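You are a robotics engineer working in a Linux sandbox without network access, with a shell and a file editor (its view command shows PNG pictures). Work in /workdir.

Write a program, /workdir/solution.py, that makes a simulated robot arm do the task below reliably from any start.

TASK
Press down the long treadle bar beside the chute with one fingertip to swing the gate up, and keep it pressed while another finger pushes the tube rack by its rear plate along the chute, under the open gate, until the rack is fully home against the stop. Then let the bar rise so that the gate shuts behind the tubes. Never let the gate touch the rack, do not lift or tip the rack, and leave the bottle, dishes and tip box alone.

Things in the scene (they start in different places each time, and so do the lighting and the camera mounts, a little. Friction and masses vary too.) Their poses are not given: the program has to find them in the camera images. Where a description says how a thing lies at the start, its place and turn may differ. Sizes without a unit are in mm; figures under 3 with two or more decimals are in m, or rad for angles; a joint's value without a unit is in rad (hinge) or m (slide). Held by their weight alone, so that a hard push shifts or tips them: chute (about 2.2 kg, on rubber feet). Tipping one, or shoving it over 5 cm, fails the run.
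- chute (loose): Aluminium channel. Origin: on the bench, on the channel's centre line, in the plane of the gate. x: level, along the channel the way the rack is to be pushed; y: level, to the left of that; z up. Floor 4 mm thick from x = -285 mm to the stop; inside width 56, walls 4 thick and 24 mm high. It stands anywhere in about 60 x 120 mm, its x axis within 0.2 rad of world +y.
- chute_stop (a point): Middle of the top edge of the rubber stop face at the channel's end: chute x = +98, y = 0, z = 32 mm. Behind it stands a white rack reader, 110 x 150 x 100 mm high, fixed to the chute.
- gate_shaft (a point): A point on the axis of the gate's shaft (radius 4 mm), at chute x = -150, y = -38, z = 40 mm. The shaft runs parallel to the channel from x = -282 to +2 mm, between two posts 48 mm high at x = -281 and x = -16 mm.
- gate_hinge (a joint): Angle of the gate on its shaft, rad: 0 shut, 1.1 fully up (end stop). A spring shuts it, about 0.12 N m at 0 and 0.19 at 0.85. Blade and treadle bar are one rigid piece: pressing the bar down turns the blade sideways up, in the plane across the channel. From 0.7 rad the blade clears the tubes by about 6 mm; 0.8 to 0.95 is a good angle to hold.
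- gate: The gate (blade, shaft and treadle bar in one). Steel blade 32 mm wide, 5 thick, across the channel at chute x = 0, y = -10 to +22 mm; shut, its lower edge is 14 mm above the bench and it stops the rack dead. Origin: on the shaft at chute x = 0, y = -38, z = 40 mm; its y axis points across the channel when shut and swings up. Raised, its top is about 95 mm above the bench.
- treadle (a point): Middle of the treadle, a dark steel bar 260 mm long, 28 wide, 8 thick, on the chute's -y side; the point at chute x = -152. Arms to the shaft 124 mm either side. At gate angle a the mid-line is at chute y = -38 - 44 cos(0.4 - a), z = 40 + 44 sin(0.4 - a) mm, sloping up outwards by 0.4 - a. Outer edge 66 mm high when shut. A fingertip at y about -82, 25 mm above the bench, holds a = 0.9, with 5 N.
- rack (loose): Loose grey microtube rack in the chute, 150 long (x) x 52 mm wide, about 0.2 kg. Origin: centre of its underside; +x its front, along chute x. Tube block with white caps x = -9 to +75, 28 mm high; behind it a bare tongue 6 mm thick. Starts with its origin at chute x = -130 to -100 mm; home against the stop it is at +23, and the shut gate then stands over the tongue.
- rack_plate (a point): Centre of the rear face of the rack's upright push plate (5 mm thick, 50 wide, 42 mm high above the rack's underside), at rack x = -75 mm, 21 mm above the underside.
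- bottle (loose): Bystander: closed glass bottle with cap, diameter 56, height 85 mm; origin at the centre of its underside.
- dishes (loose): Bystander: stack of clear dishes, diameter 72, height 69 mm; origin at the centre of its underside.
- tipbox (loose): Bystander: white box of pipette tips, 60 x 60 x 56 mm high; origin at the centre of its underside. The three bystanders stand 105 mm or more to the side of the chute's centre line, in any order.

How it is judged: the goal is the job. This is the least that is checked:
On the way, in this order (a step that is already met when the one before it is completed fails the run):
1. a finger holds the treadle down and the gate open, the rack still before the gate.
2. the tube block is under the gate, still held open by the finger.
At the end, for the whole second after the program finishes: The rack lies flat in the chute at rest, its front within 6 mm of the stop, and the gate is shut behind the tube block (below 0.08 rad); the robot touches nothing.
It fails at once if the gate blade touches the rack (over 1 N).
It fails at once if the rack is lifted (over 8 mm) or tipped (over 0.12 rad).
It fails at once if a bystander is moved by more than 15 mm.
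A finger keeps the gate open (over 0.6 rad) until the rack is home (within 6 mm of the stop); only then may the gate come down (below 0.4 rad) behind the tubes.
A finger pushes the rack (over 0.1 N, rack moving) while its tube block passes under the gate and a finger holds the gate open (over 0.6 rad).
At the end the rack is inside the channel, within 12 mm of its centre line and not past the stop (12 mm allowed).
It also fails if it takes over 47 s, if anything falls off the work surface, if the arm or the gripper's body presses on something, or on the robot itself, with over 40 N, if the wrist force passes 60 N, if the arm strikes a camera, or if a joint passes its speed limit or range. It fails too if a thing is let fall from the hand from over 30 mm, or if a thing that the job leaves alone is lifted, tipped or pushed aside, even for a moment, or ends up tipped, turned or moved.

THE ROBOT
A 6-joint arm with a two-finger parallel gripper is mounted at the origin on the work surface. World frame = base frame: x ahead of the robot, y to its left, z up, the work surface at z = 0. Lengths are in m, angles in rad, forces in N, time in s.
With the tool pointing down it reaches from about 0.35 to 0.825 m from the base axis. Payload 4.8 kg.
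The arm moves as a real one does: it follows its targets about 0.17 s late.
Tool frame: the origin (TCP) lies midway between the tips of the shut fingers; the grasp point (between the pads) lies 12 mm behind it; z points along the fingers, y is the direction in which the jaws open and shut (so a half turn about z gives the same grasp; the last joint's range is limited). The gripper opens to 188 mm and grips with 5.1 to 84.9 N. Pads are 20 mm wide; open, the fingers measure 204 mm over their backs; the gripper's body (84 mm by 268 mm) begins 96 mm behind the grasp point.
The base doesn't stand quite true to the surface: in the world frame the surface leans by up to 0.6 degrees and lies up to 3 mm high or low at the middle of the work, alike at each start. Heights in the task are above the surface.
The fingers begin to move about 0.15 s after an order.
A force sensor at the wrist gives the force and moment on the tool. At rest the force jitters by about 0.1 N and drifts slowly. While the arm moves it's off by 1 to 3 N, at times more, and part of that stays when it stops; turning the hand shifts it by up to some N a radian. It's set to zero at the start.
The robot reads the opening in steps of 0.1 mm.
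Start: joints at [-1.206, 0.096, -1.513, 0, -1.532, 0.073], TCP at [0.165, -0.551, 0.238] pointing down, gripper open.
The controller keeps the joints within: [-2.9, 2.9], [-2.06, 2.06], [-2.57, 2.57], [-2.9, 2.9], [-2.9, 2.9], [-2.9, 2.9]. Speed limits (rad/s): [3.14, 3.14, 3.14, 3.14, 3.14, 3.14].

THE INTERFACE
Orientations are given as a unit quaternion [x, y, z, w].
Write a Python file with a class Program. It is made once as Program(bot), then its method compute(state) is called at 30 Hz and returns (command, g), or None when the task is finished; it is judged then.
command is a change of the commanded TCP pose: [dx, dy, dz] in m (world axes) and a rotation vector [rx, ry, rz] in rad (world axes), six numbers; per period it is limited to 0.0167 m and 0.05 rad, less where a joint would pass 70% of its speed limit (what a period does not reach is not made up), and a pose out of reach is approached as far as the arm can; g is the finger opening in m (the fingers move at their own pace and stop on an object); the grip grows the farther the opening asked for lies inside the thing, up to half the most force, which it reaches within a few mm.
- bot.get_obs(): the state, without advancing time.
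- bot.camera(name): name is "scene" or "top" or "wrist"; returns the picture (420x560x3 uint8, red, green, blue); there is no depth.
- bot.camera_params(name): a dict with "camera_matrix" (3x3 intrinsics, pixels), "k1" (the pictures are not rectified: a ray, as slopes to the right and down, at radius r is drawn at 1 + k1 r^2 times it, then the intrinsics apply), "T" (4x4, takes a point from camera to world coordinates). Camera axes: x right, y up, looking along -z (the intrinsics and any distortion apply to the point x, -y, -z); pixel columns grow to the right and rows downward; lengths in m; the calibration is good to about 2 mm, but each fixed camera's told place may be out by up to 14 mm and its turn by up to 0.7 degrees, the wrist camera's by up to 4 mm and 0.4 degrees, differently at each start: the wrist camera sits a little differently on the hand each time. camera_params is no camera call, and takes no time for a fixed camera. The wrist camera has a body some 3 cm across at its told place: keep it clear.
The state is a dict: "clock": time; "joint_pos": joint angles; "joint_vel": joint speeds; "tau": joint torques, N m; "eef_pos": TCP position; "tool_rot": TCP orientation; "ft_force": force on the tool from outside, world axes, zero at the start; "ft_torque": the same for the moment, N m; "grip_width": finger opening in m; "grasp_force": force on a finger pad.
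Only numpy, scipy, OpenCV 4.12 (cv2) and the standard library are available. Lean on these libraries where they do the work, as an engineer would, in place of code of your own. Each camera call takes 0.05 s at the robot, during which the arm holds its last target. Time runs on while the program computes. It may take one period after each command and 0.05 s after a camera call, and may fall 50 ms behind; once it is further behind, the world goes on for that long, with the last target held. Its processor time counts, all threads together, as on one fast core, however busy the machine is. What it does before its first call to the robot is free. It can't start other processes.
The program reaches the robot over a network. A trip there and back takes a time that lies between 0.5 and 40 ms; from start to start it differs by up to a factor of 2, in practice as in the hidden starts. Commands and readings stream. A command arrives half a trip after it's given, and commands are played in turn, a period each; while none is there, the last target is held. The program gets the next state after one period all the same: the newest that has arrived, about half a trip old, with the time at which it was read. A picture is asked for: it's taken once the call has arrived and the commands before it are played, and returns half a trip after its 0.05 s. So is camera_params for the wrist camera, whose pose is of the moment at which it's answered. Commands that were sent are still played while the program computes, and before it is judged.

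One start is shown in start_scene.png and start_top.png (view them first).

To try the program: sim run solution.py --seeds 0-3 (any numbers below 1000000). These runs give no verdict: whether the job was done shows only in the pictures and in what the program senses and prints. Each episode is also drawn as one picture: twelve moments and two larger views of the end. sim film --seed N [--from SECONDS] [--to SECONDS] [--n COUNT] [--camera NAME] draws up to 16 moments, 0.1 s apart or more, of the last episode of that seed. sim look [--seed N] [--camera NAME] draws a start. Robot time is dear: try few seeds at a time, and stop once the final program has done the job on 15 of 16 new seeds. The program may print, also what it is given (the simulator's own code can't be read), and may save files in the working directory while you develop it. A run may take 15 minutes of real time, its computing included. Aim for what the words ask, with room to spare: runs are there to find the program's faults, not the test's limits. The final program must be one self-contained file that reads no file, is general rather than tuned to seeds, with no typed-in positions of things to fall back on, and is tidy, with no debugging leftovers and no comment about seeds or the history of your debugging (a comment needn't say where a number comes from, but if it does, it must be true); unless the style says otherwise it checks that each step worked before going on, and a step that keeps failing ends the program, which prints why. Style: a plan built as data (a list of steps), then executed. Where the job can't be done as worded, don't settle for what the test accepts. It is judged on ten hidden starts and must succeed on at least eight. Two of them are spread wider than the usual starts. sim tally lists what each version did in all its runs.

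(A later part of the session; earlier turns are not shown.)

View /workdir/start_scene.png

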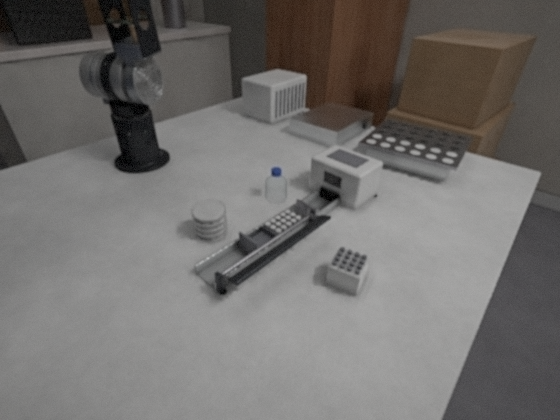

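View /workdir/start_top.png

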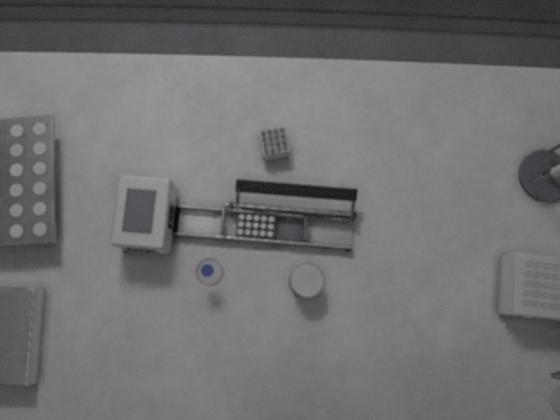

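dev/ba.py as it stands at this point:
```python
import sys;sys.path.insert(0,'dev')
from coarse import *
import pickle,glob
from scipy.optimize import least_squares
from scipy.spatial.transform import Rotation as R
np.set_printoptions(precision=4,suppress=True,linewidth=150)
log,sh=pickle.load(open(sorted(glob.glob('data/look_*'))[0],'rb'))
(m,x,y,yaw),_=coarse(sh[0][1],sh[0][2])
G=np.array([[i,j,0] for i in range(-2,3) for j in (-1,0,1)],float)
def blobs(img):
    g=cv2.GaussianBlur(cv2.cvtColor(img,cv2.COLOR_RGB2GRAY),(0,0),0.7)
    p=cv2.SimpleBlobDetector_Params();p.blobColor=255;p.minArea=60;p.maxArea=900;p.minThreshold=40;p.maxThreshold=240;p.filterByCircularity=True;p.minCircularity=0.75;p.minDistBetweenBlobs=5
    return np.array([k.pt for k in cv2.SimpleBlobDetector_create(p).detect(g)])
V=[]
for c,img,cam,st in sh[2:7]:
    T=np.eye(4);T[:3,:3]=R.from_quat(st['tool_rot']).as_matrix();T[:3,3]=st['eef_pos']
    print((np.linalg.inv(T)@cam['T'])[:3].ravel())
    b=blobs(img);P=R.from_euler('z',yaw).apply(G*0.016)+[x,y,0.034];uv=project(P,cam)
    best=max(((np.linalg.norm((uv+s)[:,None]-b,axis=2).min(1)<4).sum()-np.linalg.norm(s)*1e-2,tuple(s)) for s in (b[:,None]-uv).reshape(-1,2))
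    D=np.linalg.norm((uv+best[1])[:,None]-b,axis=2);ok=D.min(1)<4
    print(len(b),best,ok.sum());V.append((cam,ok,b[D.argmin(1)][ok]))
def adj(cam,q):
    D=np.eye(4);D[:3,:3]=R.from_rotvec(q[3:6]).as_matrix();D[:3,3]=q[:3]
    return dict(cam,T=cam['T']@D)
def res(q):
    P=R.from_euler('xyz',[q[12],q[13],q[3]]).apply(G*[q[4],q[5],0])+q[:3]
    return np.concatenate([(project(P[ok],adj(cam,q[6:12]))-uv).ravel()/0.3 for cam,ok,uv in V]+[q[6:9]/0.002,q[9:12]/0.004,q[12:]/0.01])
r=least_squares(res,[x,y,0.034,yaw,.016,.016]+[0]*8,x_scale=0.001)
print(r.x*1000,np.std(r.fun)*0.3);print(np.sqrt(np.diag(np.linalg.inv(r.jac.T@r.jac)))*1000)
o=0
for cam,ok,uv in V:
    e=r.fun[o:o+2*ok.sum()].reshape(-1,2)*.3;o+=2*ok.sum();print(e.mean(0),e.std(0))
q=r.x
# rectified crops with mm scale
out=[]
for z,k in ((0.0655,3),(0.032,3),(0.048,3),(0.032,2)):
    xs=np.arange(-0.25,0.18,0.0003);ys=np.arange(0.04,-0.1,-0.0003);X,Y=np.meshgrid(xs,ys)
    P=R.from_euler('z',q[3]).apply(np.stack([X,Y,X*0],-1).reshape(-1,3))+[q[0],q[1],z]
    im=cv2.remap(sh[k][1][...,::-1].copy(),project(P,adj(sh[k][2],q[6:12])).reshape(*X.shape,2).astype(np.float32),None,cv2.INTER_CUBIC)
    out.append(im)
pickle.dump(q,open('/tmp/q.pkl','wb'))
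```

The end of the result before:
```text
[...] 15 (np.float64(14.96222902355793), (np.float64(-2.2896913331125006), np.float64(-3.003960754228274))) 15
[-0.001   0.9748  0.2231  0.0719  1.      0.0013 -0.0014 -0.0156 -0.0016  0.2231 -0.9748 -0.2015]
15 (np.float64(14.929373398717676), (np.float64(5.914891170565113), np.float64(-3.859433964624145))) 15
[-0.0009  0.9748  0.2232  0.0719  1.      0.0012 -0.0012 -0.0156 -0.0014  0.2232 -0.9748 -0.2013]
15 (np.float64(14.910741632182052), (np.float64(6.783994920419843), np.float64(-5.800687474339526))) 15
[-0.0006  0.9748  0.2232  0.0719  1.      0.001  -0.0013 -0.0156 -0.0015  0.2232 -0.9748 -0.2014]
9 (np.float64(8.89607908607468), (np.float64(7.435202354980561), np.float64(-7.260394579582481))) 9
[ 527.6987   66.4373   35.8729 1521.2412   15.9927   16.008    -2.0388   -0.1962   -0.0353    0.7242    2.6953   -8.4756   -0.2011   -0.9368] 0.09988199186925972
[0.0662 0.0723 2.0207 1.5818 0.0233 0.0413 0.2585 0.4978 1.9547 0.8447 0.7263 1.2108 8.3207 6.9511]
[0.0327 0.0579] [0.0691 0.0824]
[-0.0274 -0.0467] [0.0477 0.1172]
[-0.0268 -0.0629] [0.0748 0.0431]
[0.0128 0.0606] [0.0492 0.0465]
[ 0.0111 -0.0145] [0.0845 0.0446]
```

```bash
cd /workdir; cat > dev/cov.py <<'E'
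exec(open('dev/ba.py').read().split('V=[]')[0])
M=np.eye(4);M[:3]=np.array([-0.0009,0.9747,0.2234,0.0719,1.,0.0012,-0.0014,-0.0156,-0.0016,0.2234,-0.9747,-0.2013]).reshape(3,4)
def cam(p,yaw,tilt):
    T=np.eye(4);T[:3,:3]=(R.from_euler('z',yaw)*R.from_euler('y',tilt)*R.from_euler('x',np.pi)).as_matrix();T[:3,3]=p
    return dict(sh[2][2],T=T@M)
def adj(cam,q):
    D=np.eye(4);D[:3,:3]=R.from_rotvec(q[3:6]).as_matrix();D[:3,3]=q[:3]
    return dict(cam,T=cam['T']@D)
def test(vs):
    C=[cam(*v) for v in vs]
    f=lambda q:np.concatenate([project(R.from_euler('z',q[3]).apply(G*.016)+q[:3]+[0,0,.032],adj(c,q[4:])).ravel() for c in C])
    q0=np.zeros(10);J=np.array([(f(q0+1e-6*e)-f(q0))/1e-6 for e in np.eye(10)]).T
    out=[]
    for _ in range(200):
        n=np.concatenate([(np.random.randn(15,2)*.1+np.random.randn(2)*.25).ravel() for c in C])
        t=np.r_[0,0,0,0,np.random.randn(3)*.002,np.random.randn(3)*.004]
        A=np.vstack([J/.5,np.diag([0,0,0,0,500,500,500,250,250,250])]);b=np.r_[(J@t+n)/.5,np.zeros(10)]
        out.append(np.linalg.lstsq(A,b,rcond=None)[0]-t)
    print(np.std(out,0)*1000)
    for c in C: print('   ',c['T'][:3,3],project(np.array([[.18,0,.03],[-.2,0,0.03],[0,.03,.03],[0,-.09,.06],[.04,0,.03]]),c).round().tolist())
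h=np.pi/2
test([((0,0,.2),-h,0),((-.05,-.04,.2),0,0),((-.06,-.04,.12),0,0)])
test([((0,-.04,.16),-h,.3),((-.05,-.04,.2),0,0),((-.06,-.04,.12),0,0)])
test([((0,-.04,.16),-h,.3),((-.05,-.04,.13),0,0)])
test([((0,-.04,.16),-h,.3),((0,0.03,.16),-h,-.2),((-.05,-.04,.13),0,0)])
E
python3 dev/cov.py
```

```text
[0.2682 0.2446 1.8654 4.1057 1.0315 0.998  1.842  2.7162 2.8543 4.1059]
    [ 0.0156 -0.0719  0.4013] [[114.0, 197.0], [501.0, 196.0], [299.0, 226.0], [301.0, 98.0], [257.0, 196.0]]
    [ 0.0219 -0.0244  0.4013] [[254.0, -64.0], [260.0, 336.0], [225.0, 144.0], [359.0, 146.0], [256.0, 100.0]]
    [ 0.0119 -0.0244  0.3213] [[246.0, -131.0], [254.0, 375.0], [208.0, 137.0], [382.0, 139.0], [248.0, 80.0]]
[0.3982 0.3636 2.018  3.9926 1.0444 1.1174 1.904  2.7029 2.9707 3.9663]
    [ 0.0156 -0.1682  0.3311] [[99.0, 204.0], [521.0, 203.0], [300.0, 232.0], [305.0, 112.0], [255.0, 204.0]]
    [ 0.0219 -0.0244  0.4013] [[254.0, -64.0], [260.0, 336.0], [225.0, 144.0], [359.0, 146.0], [256.0, 100.0]]
    [ 0.0119 -0.0244  0.3213] [[246.0, -131.0], [254.0, 375.0], [208.0, 137.0], [382.0, 139.0], [248.0, 80.0]]
[0.409  0.3595 1.9767 4.0547 1.0125 1.2597 1.8348 3.4719 3.0133 3.9451]
    [ 0.0156 -0.1682  0.3311] [[99.0, 204.0], [521.0, 203.0], [300.0, 232.0], [305.0, 112.0], [255.0, 204.0]]
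    [ 0.0219 -0.0244  0.3313] [[247.0, -108.0], [255.0, 378.0], [211.0, 150.0], [378.0, 153.0], [250.0, 95.0]]
[0.2529 0.2027 0.694  3.886  1.1613 1.0375 0.6735 3.1651 3.6348 3.7806]
    [ 0.0156 -0.1682  0.3311] [[99.0, 204.0], [521.0, 203.0], [300.0, 232.0], [305.0, 112.0], [255.0, 204.0]]
    [ 0.0156 -0.0005  0.3716] [[97.0, 201.0], [523.0, 200.0], [301.0, 235.0], [302.0, 87.0], [255.0, 200.0]]
    [ 0.0219 -0.0244  0.3313] [[247.0, -108.0], [255.0, 378.0], [211.0, 150.0], [378.0, 153.0], [250.0, 95.0]]
```

```bash
cd /workdir; cat > solution.py <<'E'
"""Hold the gate open by its treadle, push the tube rack home under it, and let the gate shut.

The hand points down with its jaws across the chute, so that one fingertip stands on the treadle
and the other in the channel behind the rack's plate. Lowering the hand opens the gate; moving it
along the chute pushes the rack while the first finger slides along the treadle.

The top camera finds the rack roughly. Three wrist pictures then give the rack, the chute and the
wrist camera's own mounting error. Poses of things are [x, y, z, yaw]; units are m, rad, N and s.
"""
from dataclasses import dataclass
from functools import partial
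from typing import Callable

import cv2
import numpy as np
from scipy.ndimage import map_coordinates
from scipy.optimize import least_squares, minimize
from scipy.spatial.distance import cdist
from scipy.spatial.transform import Rotation

RATE = 30

# The rack, in its own frame.
RACK_HALF_LENGTH = 0.075
CAP_PITCH = 0.016
CAP_GRID = CAP_PITCH * np.array([[i, j, 0] for i in range(-2, 3) for j in range(-1, 2)])
CAP_CENTRE = np.array([0.033, 0.0, 0.028])
CAPS = CAP_CENTRE + CAP_GRID

# The chute, in its own frame.
FLOOR = 0.004
STOP_X = 0.098
RACK_HOME_X = STOP_X - RACK_HALF_LENGTH
RACK_START_X = (-0.160, -0.078)     # every place where the rack is looked for before the gate
SHAFT_YZ = np.array([-0.038, 0.040])
TREADLE_X = (-0.282, -0.022)
TREADLE_RADII = (0.030, 0.058)
TREADLE_HALF_THICKNESS = 0.004
TREADLE_LEVEL_ANGLE = 0.4

# The hand over the chute.
OPENING = 0.074                     # one finger on the centre line, the other on the treadle
HAND_Y = -0.041
FINGER_HALF_WIDTH = 0.010
PLATE_CLEARANCE = 0.012
HOVER_Z = 0.085
PRESS_Z = 0.025
PRESS_Z_LIMITS = (0.018, 0.032)
DEPTH_PER_RAD = 0.049               # fingertip travel per unit of gate angle, near the held angle
GATE_HELD = 0.88
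GATE_HELD_RANGE = (0.80, 0.97)
GATE_SHUT = 0.08
GATE_APPROACH_X = -0.083            # rack origin with its front just short of the gate's plane
HOME_TOLERANCE = 0.0025

# Wrist views: TCP in the rack's frame, turn of the hand from the rack's x axis, tilt.
VIEW_INNER = ((0.033, 0.050, 0.160), -np.pi / 2, -0.2)
VIEW_OUTER = ((0.033, -0.025, 0.160), -np.pi / 2, 0.3)
VIEW_ALONG = ((-0.017, HAND_Y, 0.130), 0.0, 0.0)
# The closing view, in the chute's frame.
VIEW_RESULT = ((-0.050, -0.025, 0.165), -np.pi / 2, 0.3)

# Peak speeds, and changes of the wrist force that stop a move.
TRAVEL_SPEED = 0.35
TURN_SPEED = 1.1
PRESS_SPEED = 0.05
PUSH_SPEED = 0.06
SEAT_SPEED = 0.005
TRAVEL_FORCE = 20.0
WORK_FORCE = 14.0
SEAT_FORCE = 3.0

MIN_GRID_MATCH = 0.55
MIN_EDGE_SCORE = 0.6


class StepFailed(Exception):
    """A step did not have its effect; the message says how."""


def require(condition, reason):
    if not condition:
        raise StepFailed(reason)


# ---------------------------------------------------------------- geometry

def to_world(pose, points):
    return Rotation.from_euler("z", pose[3]).apply(points) + pose[:3]


def to_local(pose, points):
    return Rotation.from_euler("z", -pose[3]).apply(points - pose[:3])


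def shifted(pose, dx=0.0, dy=0.0, dz=0.0, dyaw=0.0):
    """The pose moved along its own axes, then turned."""
    return np.append(to_world(pose, [dx, dy, dz]), pose[3] + dyaw)


def hand_down(yaw, tilt=0.0):
    """Tool pointing down, its x axis at the given yaw, leaning towards that axis by the tilt."""
    return Rotation.from_euler("xyz", [np.pi, tilt, yaw])


# ---------------------------------------------------------------- vision

class Picture:
    """A grey picture with its camera model. A mount is a correction to the camera's told pose:
    a shift and a rotation vector, in camera axes."""

    def __init__(self, rgb, params):
        self.grey = cv2.GaussianBlur(cv2.cvtColor(rgb, cv2.COLOR_RGB2GRAY), (0, 0), 0.8)
        self.matrix = np.asarray(params["camera_matrix"], float)
        self.k1 = params["k1"]
        self.pose = np.asarray(params["T"], float)

    def project(self, points, mount=np.zeros(6)):
        seen = (points - self.pose[:3, 3]) @ self.pose[:3, :3]
        seen = (seen - mount[:3]) @ Rotation.from_rotvec(mount[3:]).as_matrix()
        slopes = seen[:, :2] * [1, -1] / -seen[:, 2:]
        slopes *= 1 + self.k1 * np.sum(slopes ** 2, axis=1, keepdims=True)
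        return slopes * np.diag(self.matrix)[:2] + self.matrix[:2, 2]


class WristPicture(Picture):
    """A wrist picture, of which only the part above the fingertips is free of the hand."""

    def __init__(self, rgb, params, fingertip):
        super().__init__(rgb, params)
        self.fingertip = fingertip

    def shows(self, pixels, mount):
        last_row = self.project(self.fingertip[None], mount)[0, 1] - 4
        return np.all((pixels > 2) & (pixels < [self.grey.shape[1] - 3, last_row]), axis=1)


def spot_rack(picture):
    """Rough rack pose and its match score: a template of the cap grid, slid over a plan view."""
    cell, half = 0.002, 23
    xs, ys = np.arange(0.25, 0.90, cell), np.arange(-0.45, 0.45, cell)
    x, y = np.meshgrid(xs, ys)
    plane = np.column_stack([x.ravel(), y.ravel(), np.full(x.size, FLOOR + CAP_CENTRE[2])])
    pixels = picture.project(plane).reshape(*x.shape, 2).astype(np.float32)

    def detail(image):
        image = image.astype(np.float32)
        return image - cv2.GaussianBlur(image, (0, 0), 3)

    plan = detail(cv2.remap(picture.grey, pixels, None, cv2.INTER_LINEAR,
                            borderMode=cv2.BORDER_REPLICATE))
    span = cell * np.arange(-half, half + 1)
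    cells = np.dstack(np.meshgrid(span, span)).reshape(-1, 2)
    matches = []
    for yaw in np.pi / 2 + np.linspace(-0.45, 0.45, 31):
        caps = Rotation.from_euler("z", yaw).apply(CAP_GRID)[:, :2]
        spots = np.exp(-0.5 * (cdist(cells, caps) / 0.004) ** 2).sum(axis=1)
        template = detail(spots.reshape(len(span), -1))
        _, score, _, (column, row) = cv2.minMaxLoc(
            cv2.matchTemplate(plan, template, cv2.TM_CCOEFF_NORMED))
        matches.append((score, xs[column + half], ys[row + half], yaw))
    score, grid_x, grid_y, yaw = max(matches)
    return shifted(np.array([grid_x, grid_y, FLOOR, yaw]), dx=-CAP_CENTRE[0]), score


@dataclass
class CapSighting:
    picture: WristPicture
    caps: np.ndarray        # in the rack's frame
    pixels: np.ndarray

    def errors(self, rack, mount):
        return (self.picture.project(to_world(rack, self.caps), mount) - self.pixels).ravel()


def sight_caps(picture, rack, mount, at_least):
    """Pair the bright round blobs with the caps of a rack that is near the given pose."""
    settings = cv2.SimpleBlobDetector_Params()
    settings.blobColor = 255
    settings.minThreshold, settings.maxThreshold, settings.thresholdStep = 30, 250, 8
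    settings.minArea, settings.maxArea = 60, 900
    settings.filterByCircularity, settings.minCircularity = True, 0.75
    blobs = np.array([b.pt for b in cv2.SimpleBlobDetector_create(settings).detect(picture.grey)])
    require(len(blobs) >= at_least, "the tube caps are not in view")

    expected = picture.project(to_world(rack, CAPS), mount)
    pitch = np.linalg.norm(expected[1] - expected[0])

    def paired(shift):
        distances = cdist(expected + shift, blobs)
        return distances.min(axis=1) < 0.3 * pitch, distances.argmin(axis=1)

    shifts = (blobs[:, None] - expected).reshape(-1, 2)
    found, nearest = paired(max(shifts, key=lambda s: (paired(s)[0].sum(), -np.linalg.norm(s))))
    require(found.sum() >= at_least, f"only {found.sum()} tube caps were recognised")
    return CapSighting(picture, CAPS[found], blobs[nearest[found]])


def adjust_rack_and_mount(sightings, rack):
    """Bundle adjustment of the resting rack and the camera mount; also the rms error in pixels."""
    pixel_noise, mount_spread = 0.4, np.repeat([0.0025, 0.005], 3)

    def errors(q):
        return np.concatenate([s.errors(q[:4], q[4:]) for s in sightings])

    def residuals(q):
        return np.append(errors(q) / pixel_noise, q[4:] / mount_spread)

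    q = least_squares(residuals, np.append(rack, np.zeros(6)), x_scale=0.001).x
    return q[:4], q[4:], np.sqrt(np.mean(errors(q) ** 2))


def track_rack(picture, guess, mount):
    """The rack's pose after it has slid on the channel's floor."""
    sighting = sight_caps(picture, guess, mount, at_least=5)

    def slid(q):
        return shifted(guess, dx=q[0], dy=q[1], dyaw=q[2])

    return slid(least_squares(lambda q: sighting.errors(slid(q), mount), np.zeros(3),
                              loss="soft_l1", x_scale=0.001).x)


def treadle_outline(angle, eye):
    """Points on the treadle's silhouette as seen from the eye, and the directions that lead off
    the bar there, all in the chute's frame."""
    slope = angle - TREADLE_LEVEL_ANGLE
    outward = np.array([-np.cos(slope), -np.sin(slope)])
    up = TREADLE_HALF_THICKNESS * np.array([-np.sin(slope), np.cos(slope)])
    corners = np.array([SHAFT_YZ + r * outward + s * up for r in TREADLE_RADII for s in (-1, 1)])
    bearings = (corners[:, 0] - eye[1]) / (eye[2] - corners[:, 1])
    points, normals = [], []
    for corner, side in ((corners[bearings.argmin()], -1), (corners[bearings.argmax()], 1)):
        for x in np.linspace(TREADLE_X[0] + 0.014, TREADLE_X[1] - 0.014, 40):
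            points.append([x, *corner])
            normals.append([0, side, 0])
    for x, side in zip(TREADLE_X, (-1, 1)):
        face = -up if side * (eye[0] - x) > 0 else up
        for r in np.linspace(TREADLE_RADII[0] + 0.003, TREADLE_RADII[1] - 0.003, 10):
            points.append([x, *(SHAFT_YZ + r * outward + face)])
            normals.append([side, 0, 0])
    return np.array(points), np.array(normals, float)


def chute_outline(angle, eye):
    """The treadle's silhouette and the foot of the rubber stop."""
    points, normals = treadle_outline(angle, eye)
    foot = [[STOP_X, y, FLOOR] for y in np.linspace(-0.012, 0.018, 10)]
    return np.vstack([points, foot]), np.vstack([normals, [[-1, 0, 0]] * len(foot)])


def edge_score(picture, mount, chute, outline):
    """How well an outline parts dark (inside) from light (outside), per visible point."""
    points, normals = outline
    outer, inner = (picture.project(to_world(chute, points + d * normals), mount)
                    for d in (0.0008, -0.0008))
    visible = picture.shows(outer, mount)
    light, dark = (map_coordinates(picture.grey, p[visible, ::-1].T, output=float, order=1,
                                   mode="nearest") for p in (outer, inner))
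    return np.arcsinh((light - dark) / 10).sum() / max(visible.sum(), 20)


def fit_chute(pictures, mount, base, offsets):
    """The chute's pose, gate shut, and its edge score. The search starts from a base pose on the
    centre line; the offsets are the base's possible places along the chute."""
    middle = shifted(base, dx=-np.mean(offsets))
    outlines = [chute_outline(0.0, to_local(middle, p.pose[:3, 3])) for p in pictures]

    def pose(q):
        return shifted(shifted(base, dy=q[1], dyaw=q[2]), dx=-q[0])

    def cost(q):
        return -np.mean([edge_score(p, mount, pose(q), o) for p, o in zip(pictures, outlines)])

    q = min(((np.mean(offsets), dy, dyaw) for dy in np.linspace(-0.004, 0.004, 9)
             for dyaw in np.linspace(-0.04, 0.04, 13)), key=cost)
    q = min(((x, *q[1:]) for x in np.arange(*offsets, 0.001)), key=cost)
    simplex = q + np.vstack([np.zeros(3), np.diag([0.001, 0.001, 0.005])])
    best = minimize(cost, q, method="Nelder-Mead",
                    options={"initial_simplex": simplex, "xatol": 1e-4, "fatol": 1e-3})
    return pose(best.x), -best.fun


def gate_angle(picture, mount, chute):
    """The gate angle whose treadle silhouette fits the picture best."""
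    eye = to_local(chute, picture.pose[:3, 3])
    score, angle = max((edge_score(picture, mount, chute, treadle_outline(a, eye)), a)
                       for a in np.arange(-0.1, 1.2, 0.01))
    require(score > MIN_EDGE_SCORE, "the treadle cannot be made out")
    return angle


# ---------------------------------------------------------------- motion

class Arm:
    """Moves are generators that yield one command per period."""

    def __init__(self):
        self.state = None
        self.position = None    # commanded
        self.rotation = None

    @property
    def measured(self):
        return np.asarray(self.state["eef_pos"], float)

    @property
    def force(self):
        return np.asarray(self.state["ft_force"], float)

    def rebase(self):
        """At rest in free space, take the measured pose as the commanded one."""
        self.position = self.measured
        self.rotation = Rotation.from_quat(self.state["tool_rot"])

    def step(self, shift=np.zeros(3), turn=np.zeros(3)):
        self.position = self.position + shift
        self.rotation = Rotation.from_rotvec(turn) * self.rotation
        return np.append(shift, turn)

    def settle(self):
        for period in range(RATE):
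            if period >= 12 and np.abs(self.state["joint_vel"]).max() < 0.02:
                return
            yield self.step()

    def halt(self):
        """Take back the part of the command that the arm has not followed yet."""
        lead = self.position - self.measured
        periods = int(np.linalg.norm(lead) / 0.01) + 1
        for _ in range(periods):
            yield self.step(-lead / periods)
        yield from self.settle()

    def move(self, position, rotation, speed, force_limit):
        """A smooth straight move, given up if the wrist force changes by more than the limit."""
        shift = position - self.position
        turn = (rotation * self.rotation.inv()).as_rotvec()
        duration = 1.5 * max(np.linalg.norm(shift) / speed, np.linalg.norm(turn) / TURN_SPEED, 0.2)
        phase = np.linspace(0, 1, int(duration * RATE) + 2)
        start_force = self.force
        for share in np.diff(phase ** 2 * (3 - 2 * phase)):
            excess = np.linalg.norm(self.force - start_force)
            if excess > force_limit:
                yield from self.halt()
                raise StepFailed(f"the hand met {excess:.0f} N on its way")
            yield self.step(share * shift, share * turn)
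        yield from self.settle()

    def travel(self, position, rotation):
        yield from self.move(position, rotation, TRAVEL_SPEED, TRAVEL_FORCE)
        self.rebase()
        miss = np.linalg.norm(self.measured - position)
        require(miss < 0.015, f"the hand stopped {1000 * miss:.0f} mm from its target")

    def creep(self, direction, distance):
        """Advance slowly until the resistance rises over that of sliding, or the distance ends."""
        resistance = []
        for _ in range(int(distance / SEAT_SPEED * RATE)):
            resistance.append(-self.force @ direction)
            if len(resistance) > 18 and resistance[-1] > np.median(resistance[12:]) + SEAT_FORCE:
                break
            yield self.step(direction * SEAT_SPEED / RATE)
        yield self.step(-direction * 0.001)
        yield from self.settle()


# ---------------------------------------------------------------- the task

@dataclass(frozen=True)
class Step:
    """An action (a generator of commands) and its check. Either may raise StepFailed, whereupon
    the action is run again with what the check has measured."""
    name: str
    action: Callable
    check: Callable
    tries: int = 3


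class Program:
    def __init__(self, bot):
        self.bot = bot
        self.arm = Arm()
        self.mount = np.zeros(6)
        self.sightings = []
        self.rack = None
        self.chute = None
        self.press_z = PRESS_Z
        self.reach = RACK_HALF_LENGTH + FINGER_HALF_WIDTH   # from the pushing TCP to the rack
        self.commands = self.execute(self.plan())

    def compute(self, state):
        self.arm.state = state
        command = next(self.commands, None)
        return None if command is None else (command, OPENING)

    def plan(self):
        return [
            Step("find the rack from above", self.wait, self.check_rack_spotted),
            Step("look from the robot's side", partial(self.look, VIEW_INNER), self.check_caps),
            Step("look from the treadle's side", partial(self.look, VIEW_OUTER), self.check_chute),
            Step("look along the chute", partial(self.look, VIEW_ALONG), self.check_chute),
            Step("hover behind the rack", self.hover, self.check_hovering),
            Step("press the treadle", self.press, self.check_gate_open),
            Step("push the rack up to the gate", self.push_to_gate, self.check_rack_at_gate),
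            Step("push the rack home", self.push_home, self.check_rack_home),
            Step("let the treadle rise", self.release, self.check_hand_clear),
            Step("inspect the result", self.look_at_result, self.check_result),
        ]

    def execute(self, plan):
        """Run the steps in order. On giving up the hand stays put, so the gate is not dropped."""
        self.arm.rebase()
        for step in plan:
            for attempt in range(1, step.tries + 1):
                try:
                    yield from step.action()
                    step.check()
                    break
                except StepFailed as reason:
                    print(f"{step.name}: try {attempt} of {step.tries} failed: {reason}")
            else:
                print(f"Stopped: could not {step.name}.")
                return
        print("Done: the rack is home and the gate is shut.")

    # Helpers

    def wrist_picture(self):
        tool = Rotation.from_quat(self.arm.state["tool_rot"])
        fingertip = self.arm.measured + tool.apply([FINGER_HALF_WIDTH, 0, 0])
        return WristPicture(self.bot.camera("wrist"), self.bot.camera_params("wrist"), fingertip)

    def rack_x(self):
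        return to_local(self.chute, self.rack[:3])[0]

    def hand_x(self):
        """The commanded place of the TCP along the chute."""
        return to_local(self.chute, self.arm.position)[0]

    def hover_x(self):
        return self.rack_x() - self.reach - PLATE_CLEARANCE

    def over_chute(self, x, z):
        return to_world(self.chute, [x, HAND_Y, z]), hand_down(self.chute[3])

    def slide(self, x, z, speed):
        yield from self.arm.move(*self.over_chute(x, z), speed, WORK_FORCE)

    def view(self, frame, view):
        place, turn, tilt = view
        yield from self.arm.travel(to_world(frame, place), hand_down(frame[3] + turn, tilt))

    def track_pushed_rack(self, picture):
        hand = to_local(self.chute, self.arm.measured)[0]
        guess = shifted(self.chute, dx=hand + self.reach, dz=FLOOR)
        self.rack = track_rack(picture, guess, self.mount)
        return self.rack_x() - hand

    # Actions

    def wait(self):
        yield self.arm.step()

    def look(self, view):
        yield from self.view(self.rack, view)

    def hover(self):
        yield from self.arm.travel(*self.over_chute(self.hover_x(), HOVER_Z))

    def press(self):
        yield from self.slide(self.hand_x(), self.press_z, PRESS_SPEED)

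    def push_to_gate(self):
        target = max(GATE_APPROACH_X, self.rack_x())
        yield from self.slide(target - self.reach, self.press_z, PUSH_SPEED)

    def push_home(self):
        seated = RACK_HOME_X - self.reach
        yield from self.slide(seated - 0.006, self.press_z, PUSH_SPEED)
        along = Rotation.from_euler("z", self.chute[3]).apply([1, 0, 0])
        yield from self.arm.creep(along, 0.009)

    def release(self):
        clear = RACK_HOME_X - self.reach - 0.008
        height = to_local(self.chute, self.arm.position)[2]
        yield from self.slide(clear, height, PUSH_SPEED)
        yield from self.slide(clear, HOVER_Z, PRESS_SPEED)

    def look_at_result(self):
        if to_local(self.chute, self.arm.position)[2] < VIEW_RESULT[0][2] - 0.02:
            yield from self.arm.travel(*self.over_chute(self.hand_x(), VIEW_RESULT[0][2]))
        yield from self.view(self.chute, VIEW_RESULT)

    # Checks

    def check_rack_spotted(self):
        self.rack, score = spot_rack(Picture(self.bot.camera("top"), self.bot.camera_params("top")))
        require(score > MIN_GRID_MATCH, f"no grid of tube caps is seen (match {score:.2f})")

    def check_caps(self):
        sighting = sight_caps(self.wrist_picture(), self.rack, self.mount, at_least=13)
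        rack, mount, error = adjust_rack_and_mount(self.sightings + [sighting], self.rack)
        require(error < 1.0, f"the views of the caps disagree by {error:.1f} pixels")
        self.sightings.append(sighting)
        self.rack, self.mount = rack, mount

    def check_chute(self):
        self.check_caps()
        self.chute, score = fit_chute([s.picture for s in self.sightings], self.mount,
                                      shifted(self.rack, dz=-FLOOR), RACK_START_X)
        require(score > MIN_EDGE_SCORE, f"the chute's outline is not found (score {score:.2f})")

    def check_hovering(self):
        miss = np.linalg.norm(self.arm.measured - self.over_chute(self.hover_x(), HOVER_Z)[0])
        require(miss < 0.003, f"the hand is {1000 * miss:.1f} mm off its place")
        require(abs(self.arm.state["grip_width"] - OPENING) < 0.003, "the jaws are not set")

    def check_gate_open(self, picture=None):
        angle = gate_angle(picture or self.wrist_picture(), self.mount, self.chute)
        height = to_local(self.chute, self.arm.position)[2]
        self.press_z = np.clip(height + (angle - GATE_HELD) * DEPTH_PER_RAD, *PRESS_Z_LIMITS)
        require(GATE_HELD_RANGE[0] <= angle <= GATE_HELD_RANGE[1],
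                f"the gate stands at {angle:.2f} rad")

    def check_rack_at_gate(self):
        picture = self.wrist_picture()
        self.check_gate_open(picture)
        reach = self.track_pushed_rack(picture)
        require(abs(reach - self.reach) < 0.005, "the rack does not follow the finger")
        self.reach = reach

    def check_rack_home(self):
        self.track_pushed_rack(self.wrist_picture())
        gap = RACK_HOME_X - self.rack_x()
        require(gap < HOME_TOLERANCE, f"the rack is {1000 * gap:.1f} mm short of the stop")

    def check_hand_clear(self):
        height = to_local(self.chute, self.arm.measured)[2]
        require(height > HOVER_Z - 0.005, "the fingers are not above the treadle")

    def check_result(self):
        picture = self.wrist_picture()
        self.rack = track_rack(picture, self.rack, self.mount)
        angle = gate_angle(picture, self.mount, self.chute)
        require(angle < GATE_SHUT, f"the gate stays open at {angle:.2f} rad")
        gap = RACK_HOME_X - self.rack_x()
        require(abs(gap) < 2 * HOME_TOLERANCE, f"the rack is {1000 * gap:.1f} mm from the stop")
E
cat > dev/tail.py <<'E'

# ---- development recorder
import pickle, time
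np.set_printoptions(precision=4, suppress=True, linewidth=160)
_P = Program
def _wrap(name, fmt):
    f = globals()[name]
    def g(*a, **k):
        r = f(*a, **k); print('   ', name, fmt(r)); return r
    globals()[name] = g
_wrap('spot_rack', lambda r: r)
_wrap('adjust_rack_and_mount', lambda r: (r[0], r[1]*1000, round(r[2], 2)))
_wrap('fit_chute', lambda r: r)
_wrap('gate_angle', lambda r: round(r, 2))
class _Bot:
    def __init__(s, b, o): s.b = b; s.o = o; s.shots = []
    def camera(s, n):
        im = s.b.camera(n); s.shots.append([n, im, None, s.o.arm.state]); return im
    def camera_params(s, n):
        p = s.b.camera_params(n); s.shots[-1][2] = p; return p
class Program(_P):
    def __init__(s, bot):
        s.log = []; s.cur = ''
        super().__init__(_Bot(bot, s))
    def plan(s):
        def w(st):
            def a():
                s.cur = st.name
                yield from st.action()
            def c():
                try: st.check()
                finally:
                    print(f"{s.arm.state['clock']:.1f} {st.name} F", s.arm.force, *([] if s.chute is None else ['hand', to_local(s.chute, s.arm.measured)*1000, 'rack', to_local(s.chute, s.rack[:3])*1000, 'reach %.1f pz %.1f' % (s.reach*1000, s.press_z*1000)]))
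            return Step(st.name, a, c, st.tries)
        return [w(x) for x in super().plan()]
    def compute(s, state):
        r = super().compute(state)
        s.log.append((s.cur, state, s.arm.position))
        if r is None:
            f = f'/workdir/data/run_{time.time_ns()}.pkl'; print(f)
            pickle.dump(dict(log=s.log, shots=s.bot.shots, chute=s.chute, mount=s.mount, rack=s.rack), open(f, 'wb'))
        return r
E
cat > dev/t1.py <<'E'
import sys;sys.path.insert(0,'.')
from solution import *
import pickle,glob,time
np.set_printoptions(precision=4,suppress=True,linewidth=150)
log,sh=pickle.load(open(sorted(glob.glob('data/look_*'))[0],'rb'))
rack,sc=spot_rack(Picture(sh[0][1],sh[0][2]));print(rack,sc)
def wp(s): return WristPicture(s[1],s[2],s[3]['eef_pos']+Rotation.from_quat(s[3]['tool_rot']).apply([.01,0,0]))
S=[];m=np.zeros(6)
for k in (2,3,4,5):
    t=time.time()
    S.append(sight_caps(wp(sh[k]),rack,m,13));rack,m,e=adjust_rack_and_mount(S,rack);print(rack,m,e,time.time()-t)
    ch,sc=fit_chute([s.picture for s in S],m,shifted(rack,dz=-FLOOR),RACK_START_X);print(' ',ch,sc,to_local(ch,rack[:3]),time.time()-t)
out=[]
for k in (2,3,5,6):
    p=wp(sh[k]);print(gate_angle(p,m,ch))
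    im=cv2.resize(sh[k][1][...,::-1],None,fx=2,fy=2,interpolation=cv2.INTER_CUBIC)
    for u in p.project(to_world(ch,chute_outline(0,to_local(ch,p.pose[:3,3]))[0]),m): cv2.circle(im,tuple(np.round((u+.5)*2-.5).astype(int).tolist()),1,(0,0,255),-1)
    out.append(im[:560])
cv2.imwrite('/tmp/a.png',np.vstack([np.hstack(out[:2]),np.hstack(out[2:])]))
E
python3 dev/t1.py
```

View /tmp/a.png

```text
[0.523  0.029  0.004  1.5408] 0.8127392530441284
[0.5264 0.0306 0.0083 1.5313] [-0.     -0.      0.     -0.0001 -0.     -0.    ] 0.0685430369018086 0.012185811996459961
  [0.5299 0.1309 0.0043 1.5326] 2.0443296184732147 [-0.1004 -0.0003  0.004 ] 0.05448746681213379
[0.5252 0.0307 0.0082 1.5294] [-0.      0.     -0.     -0.0029  0.0001 -0.0012] 0.08384731536801043 0.015586137771606445
  [0.5291 0.1308 0.0042 1.5307] 2.0704472986318176 [-0.1002 -0.0002  0.004 ] 0.0987253189086914
[0.5263 0.0332 0.0081 1.5282] [-0.0024  0.0009  0.0002 -0.0026  0.0007 -0.0018] 0.07785668542331373 0.01640033721923828
  [0.5303 0.1335 0.0041 1.53  ] 2.0567056290961725 [-0.1004 -0.0001  0.004 ] 0.13736200332641602
[0.5261 0.0334 0.008  1.5227] [-0.0021 -0.0002 -0.      0.0005  0.0024 -0.0071] 0.08812543165925318 0.020958662033081055
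  [0.5307 0.1336 0.004  1.5237] 2.1273840902400885 [-0.1003 -0.0001  0.004 ] 0.19666409492492676
0.00999999999999994
-5.551115123125783e-17
0.039999999999999925
0.049999999999999906
```

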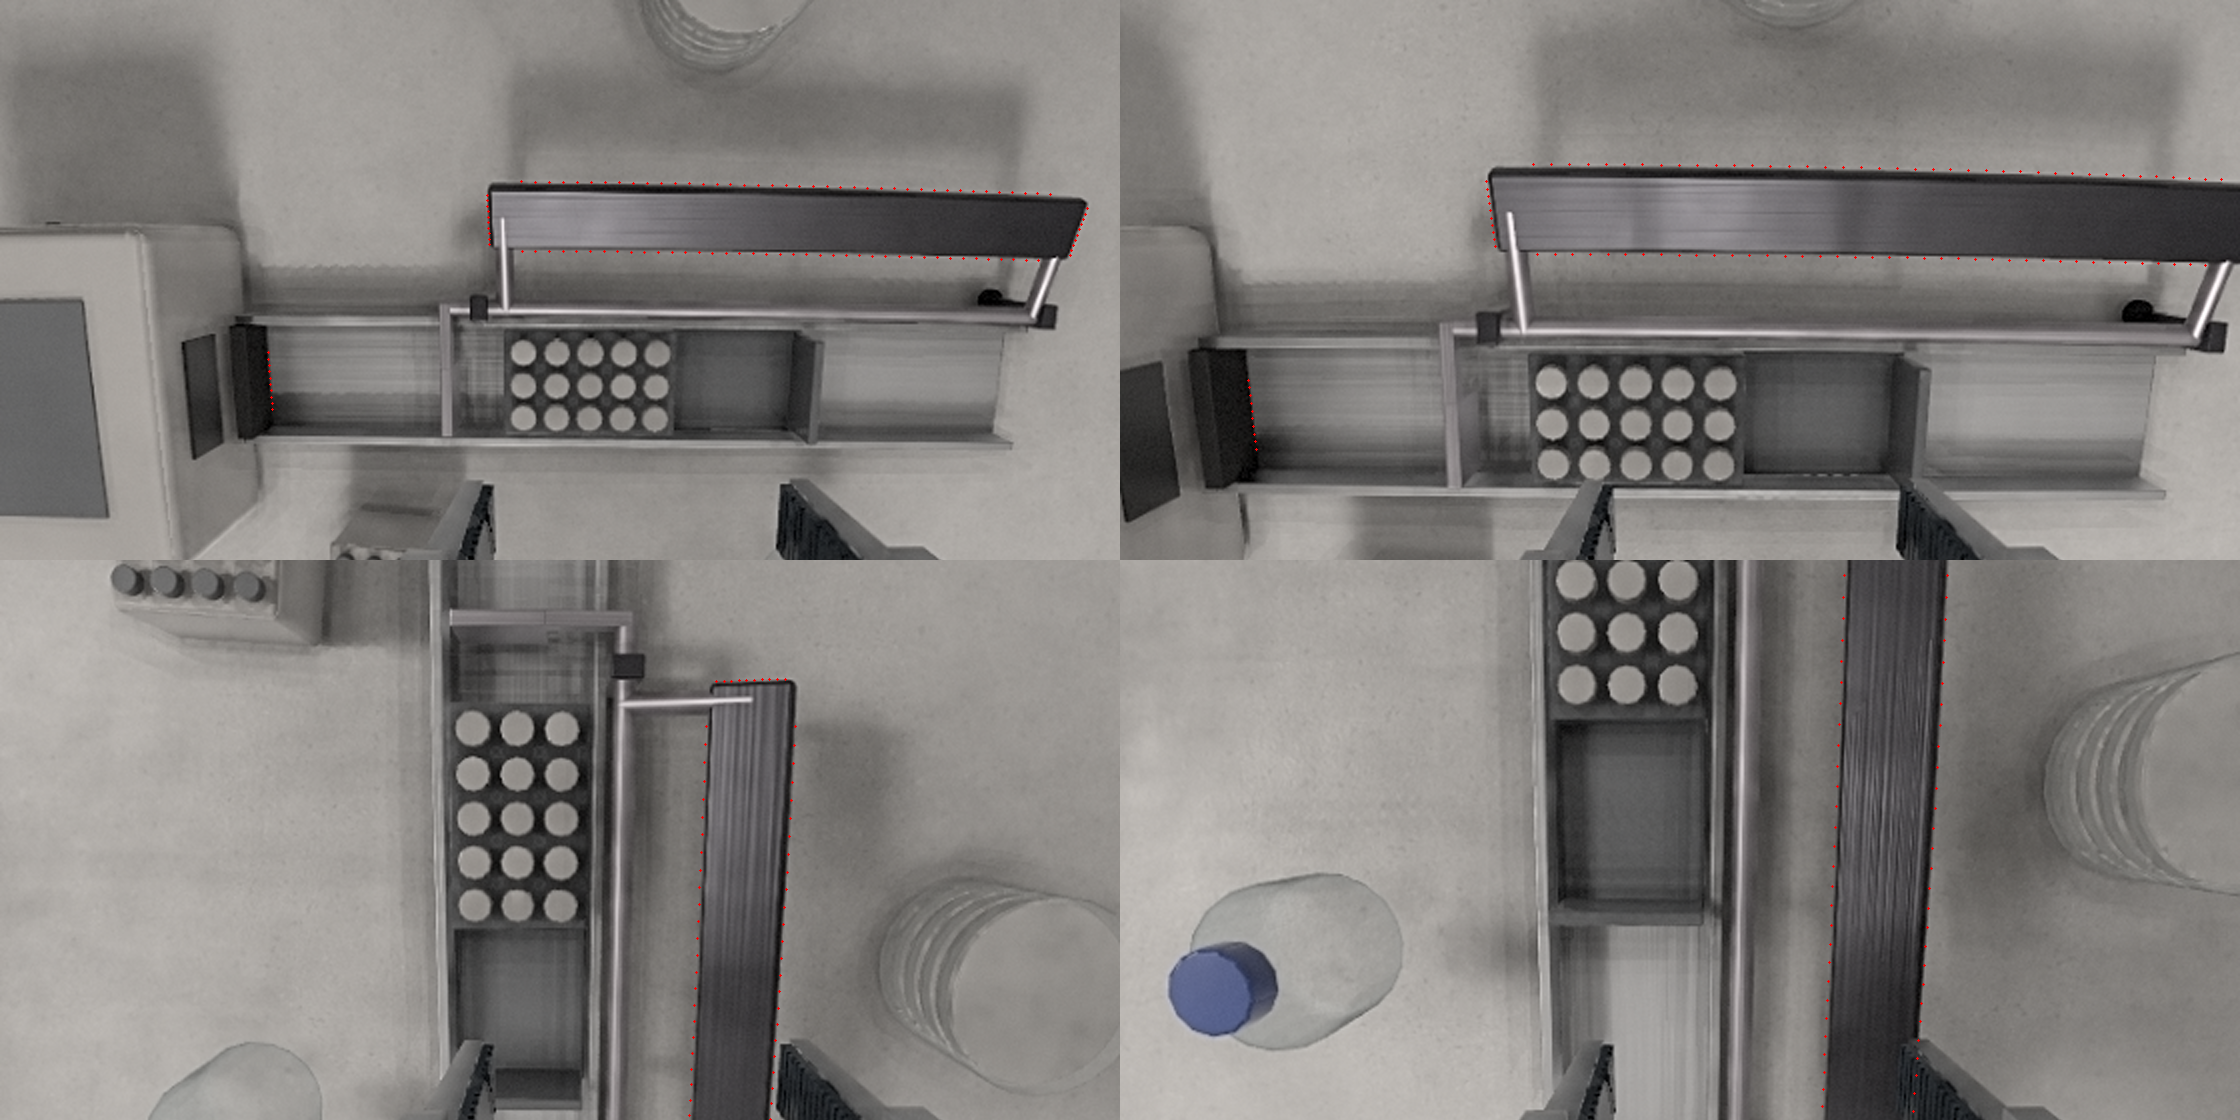

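```bash
cd /workdir; cat >> dev/t1.py <<'E'
import solution as so
def cost(q):
    so.TREADLE_RADII=(0.03+q[4],0.058-q[4]);so.TREADLE_HALF_THICKNESS=0.004-q[4];so.TREADLE_X=(-0.282+q[4],-0.022-q[4])
    c=shifted(ch,*q[:4]);return -np.mean([edge_score(s.picture,m,c,chute_outline(0,to_local(c,s.picture.pose[:3,3]))) for s in S])
r=minimize(cost,np.zeros(5),method='Nelder-Mead',options=dict(initial_simplex=np.vstack([np.zeros(5),np.eye(5)*.001]),xatol=1e-5));print(r.x*1000,r.fun)
E
python3 dev/t1.py | tail -1
```

```text
[0.2063 0.2693 0.3108 1.1478 0.4354] -2.298755589069199
```

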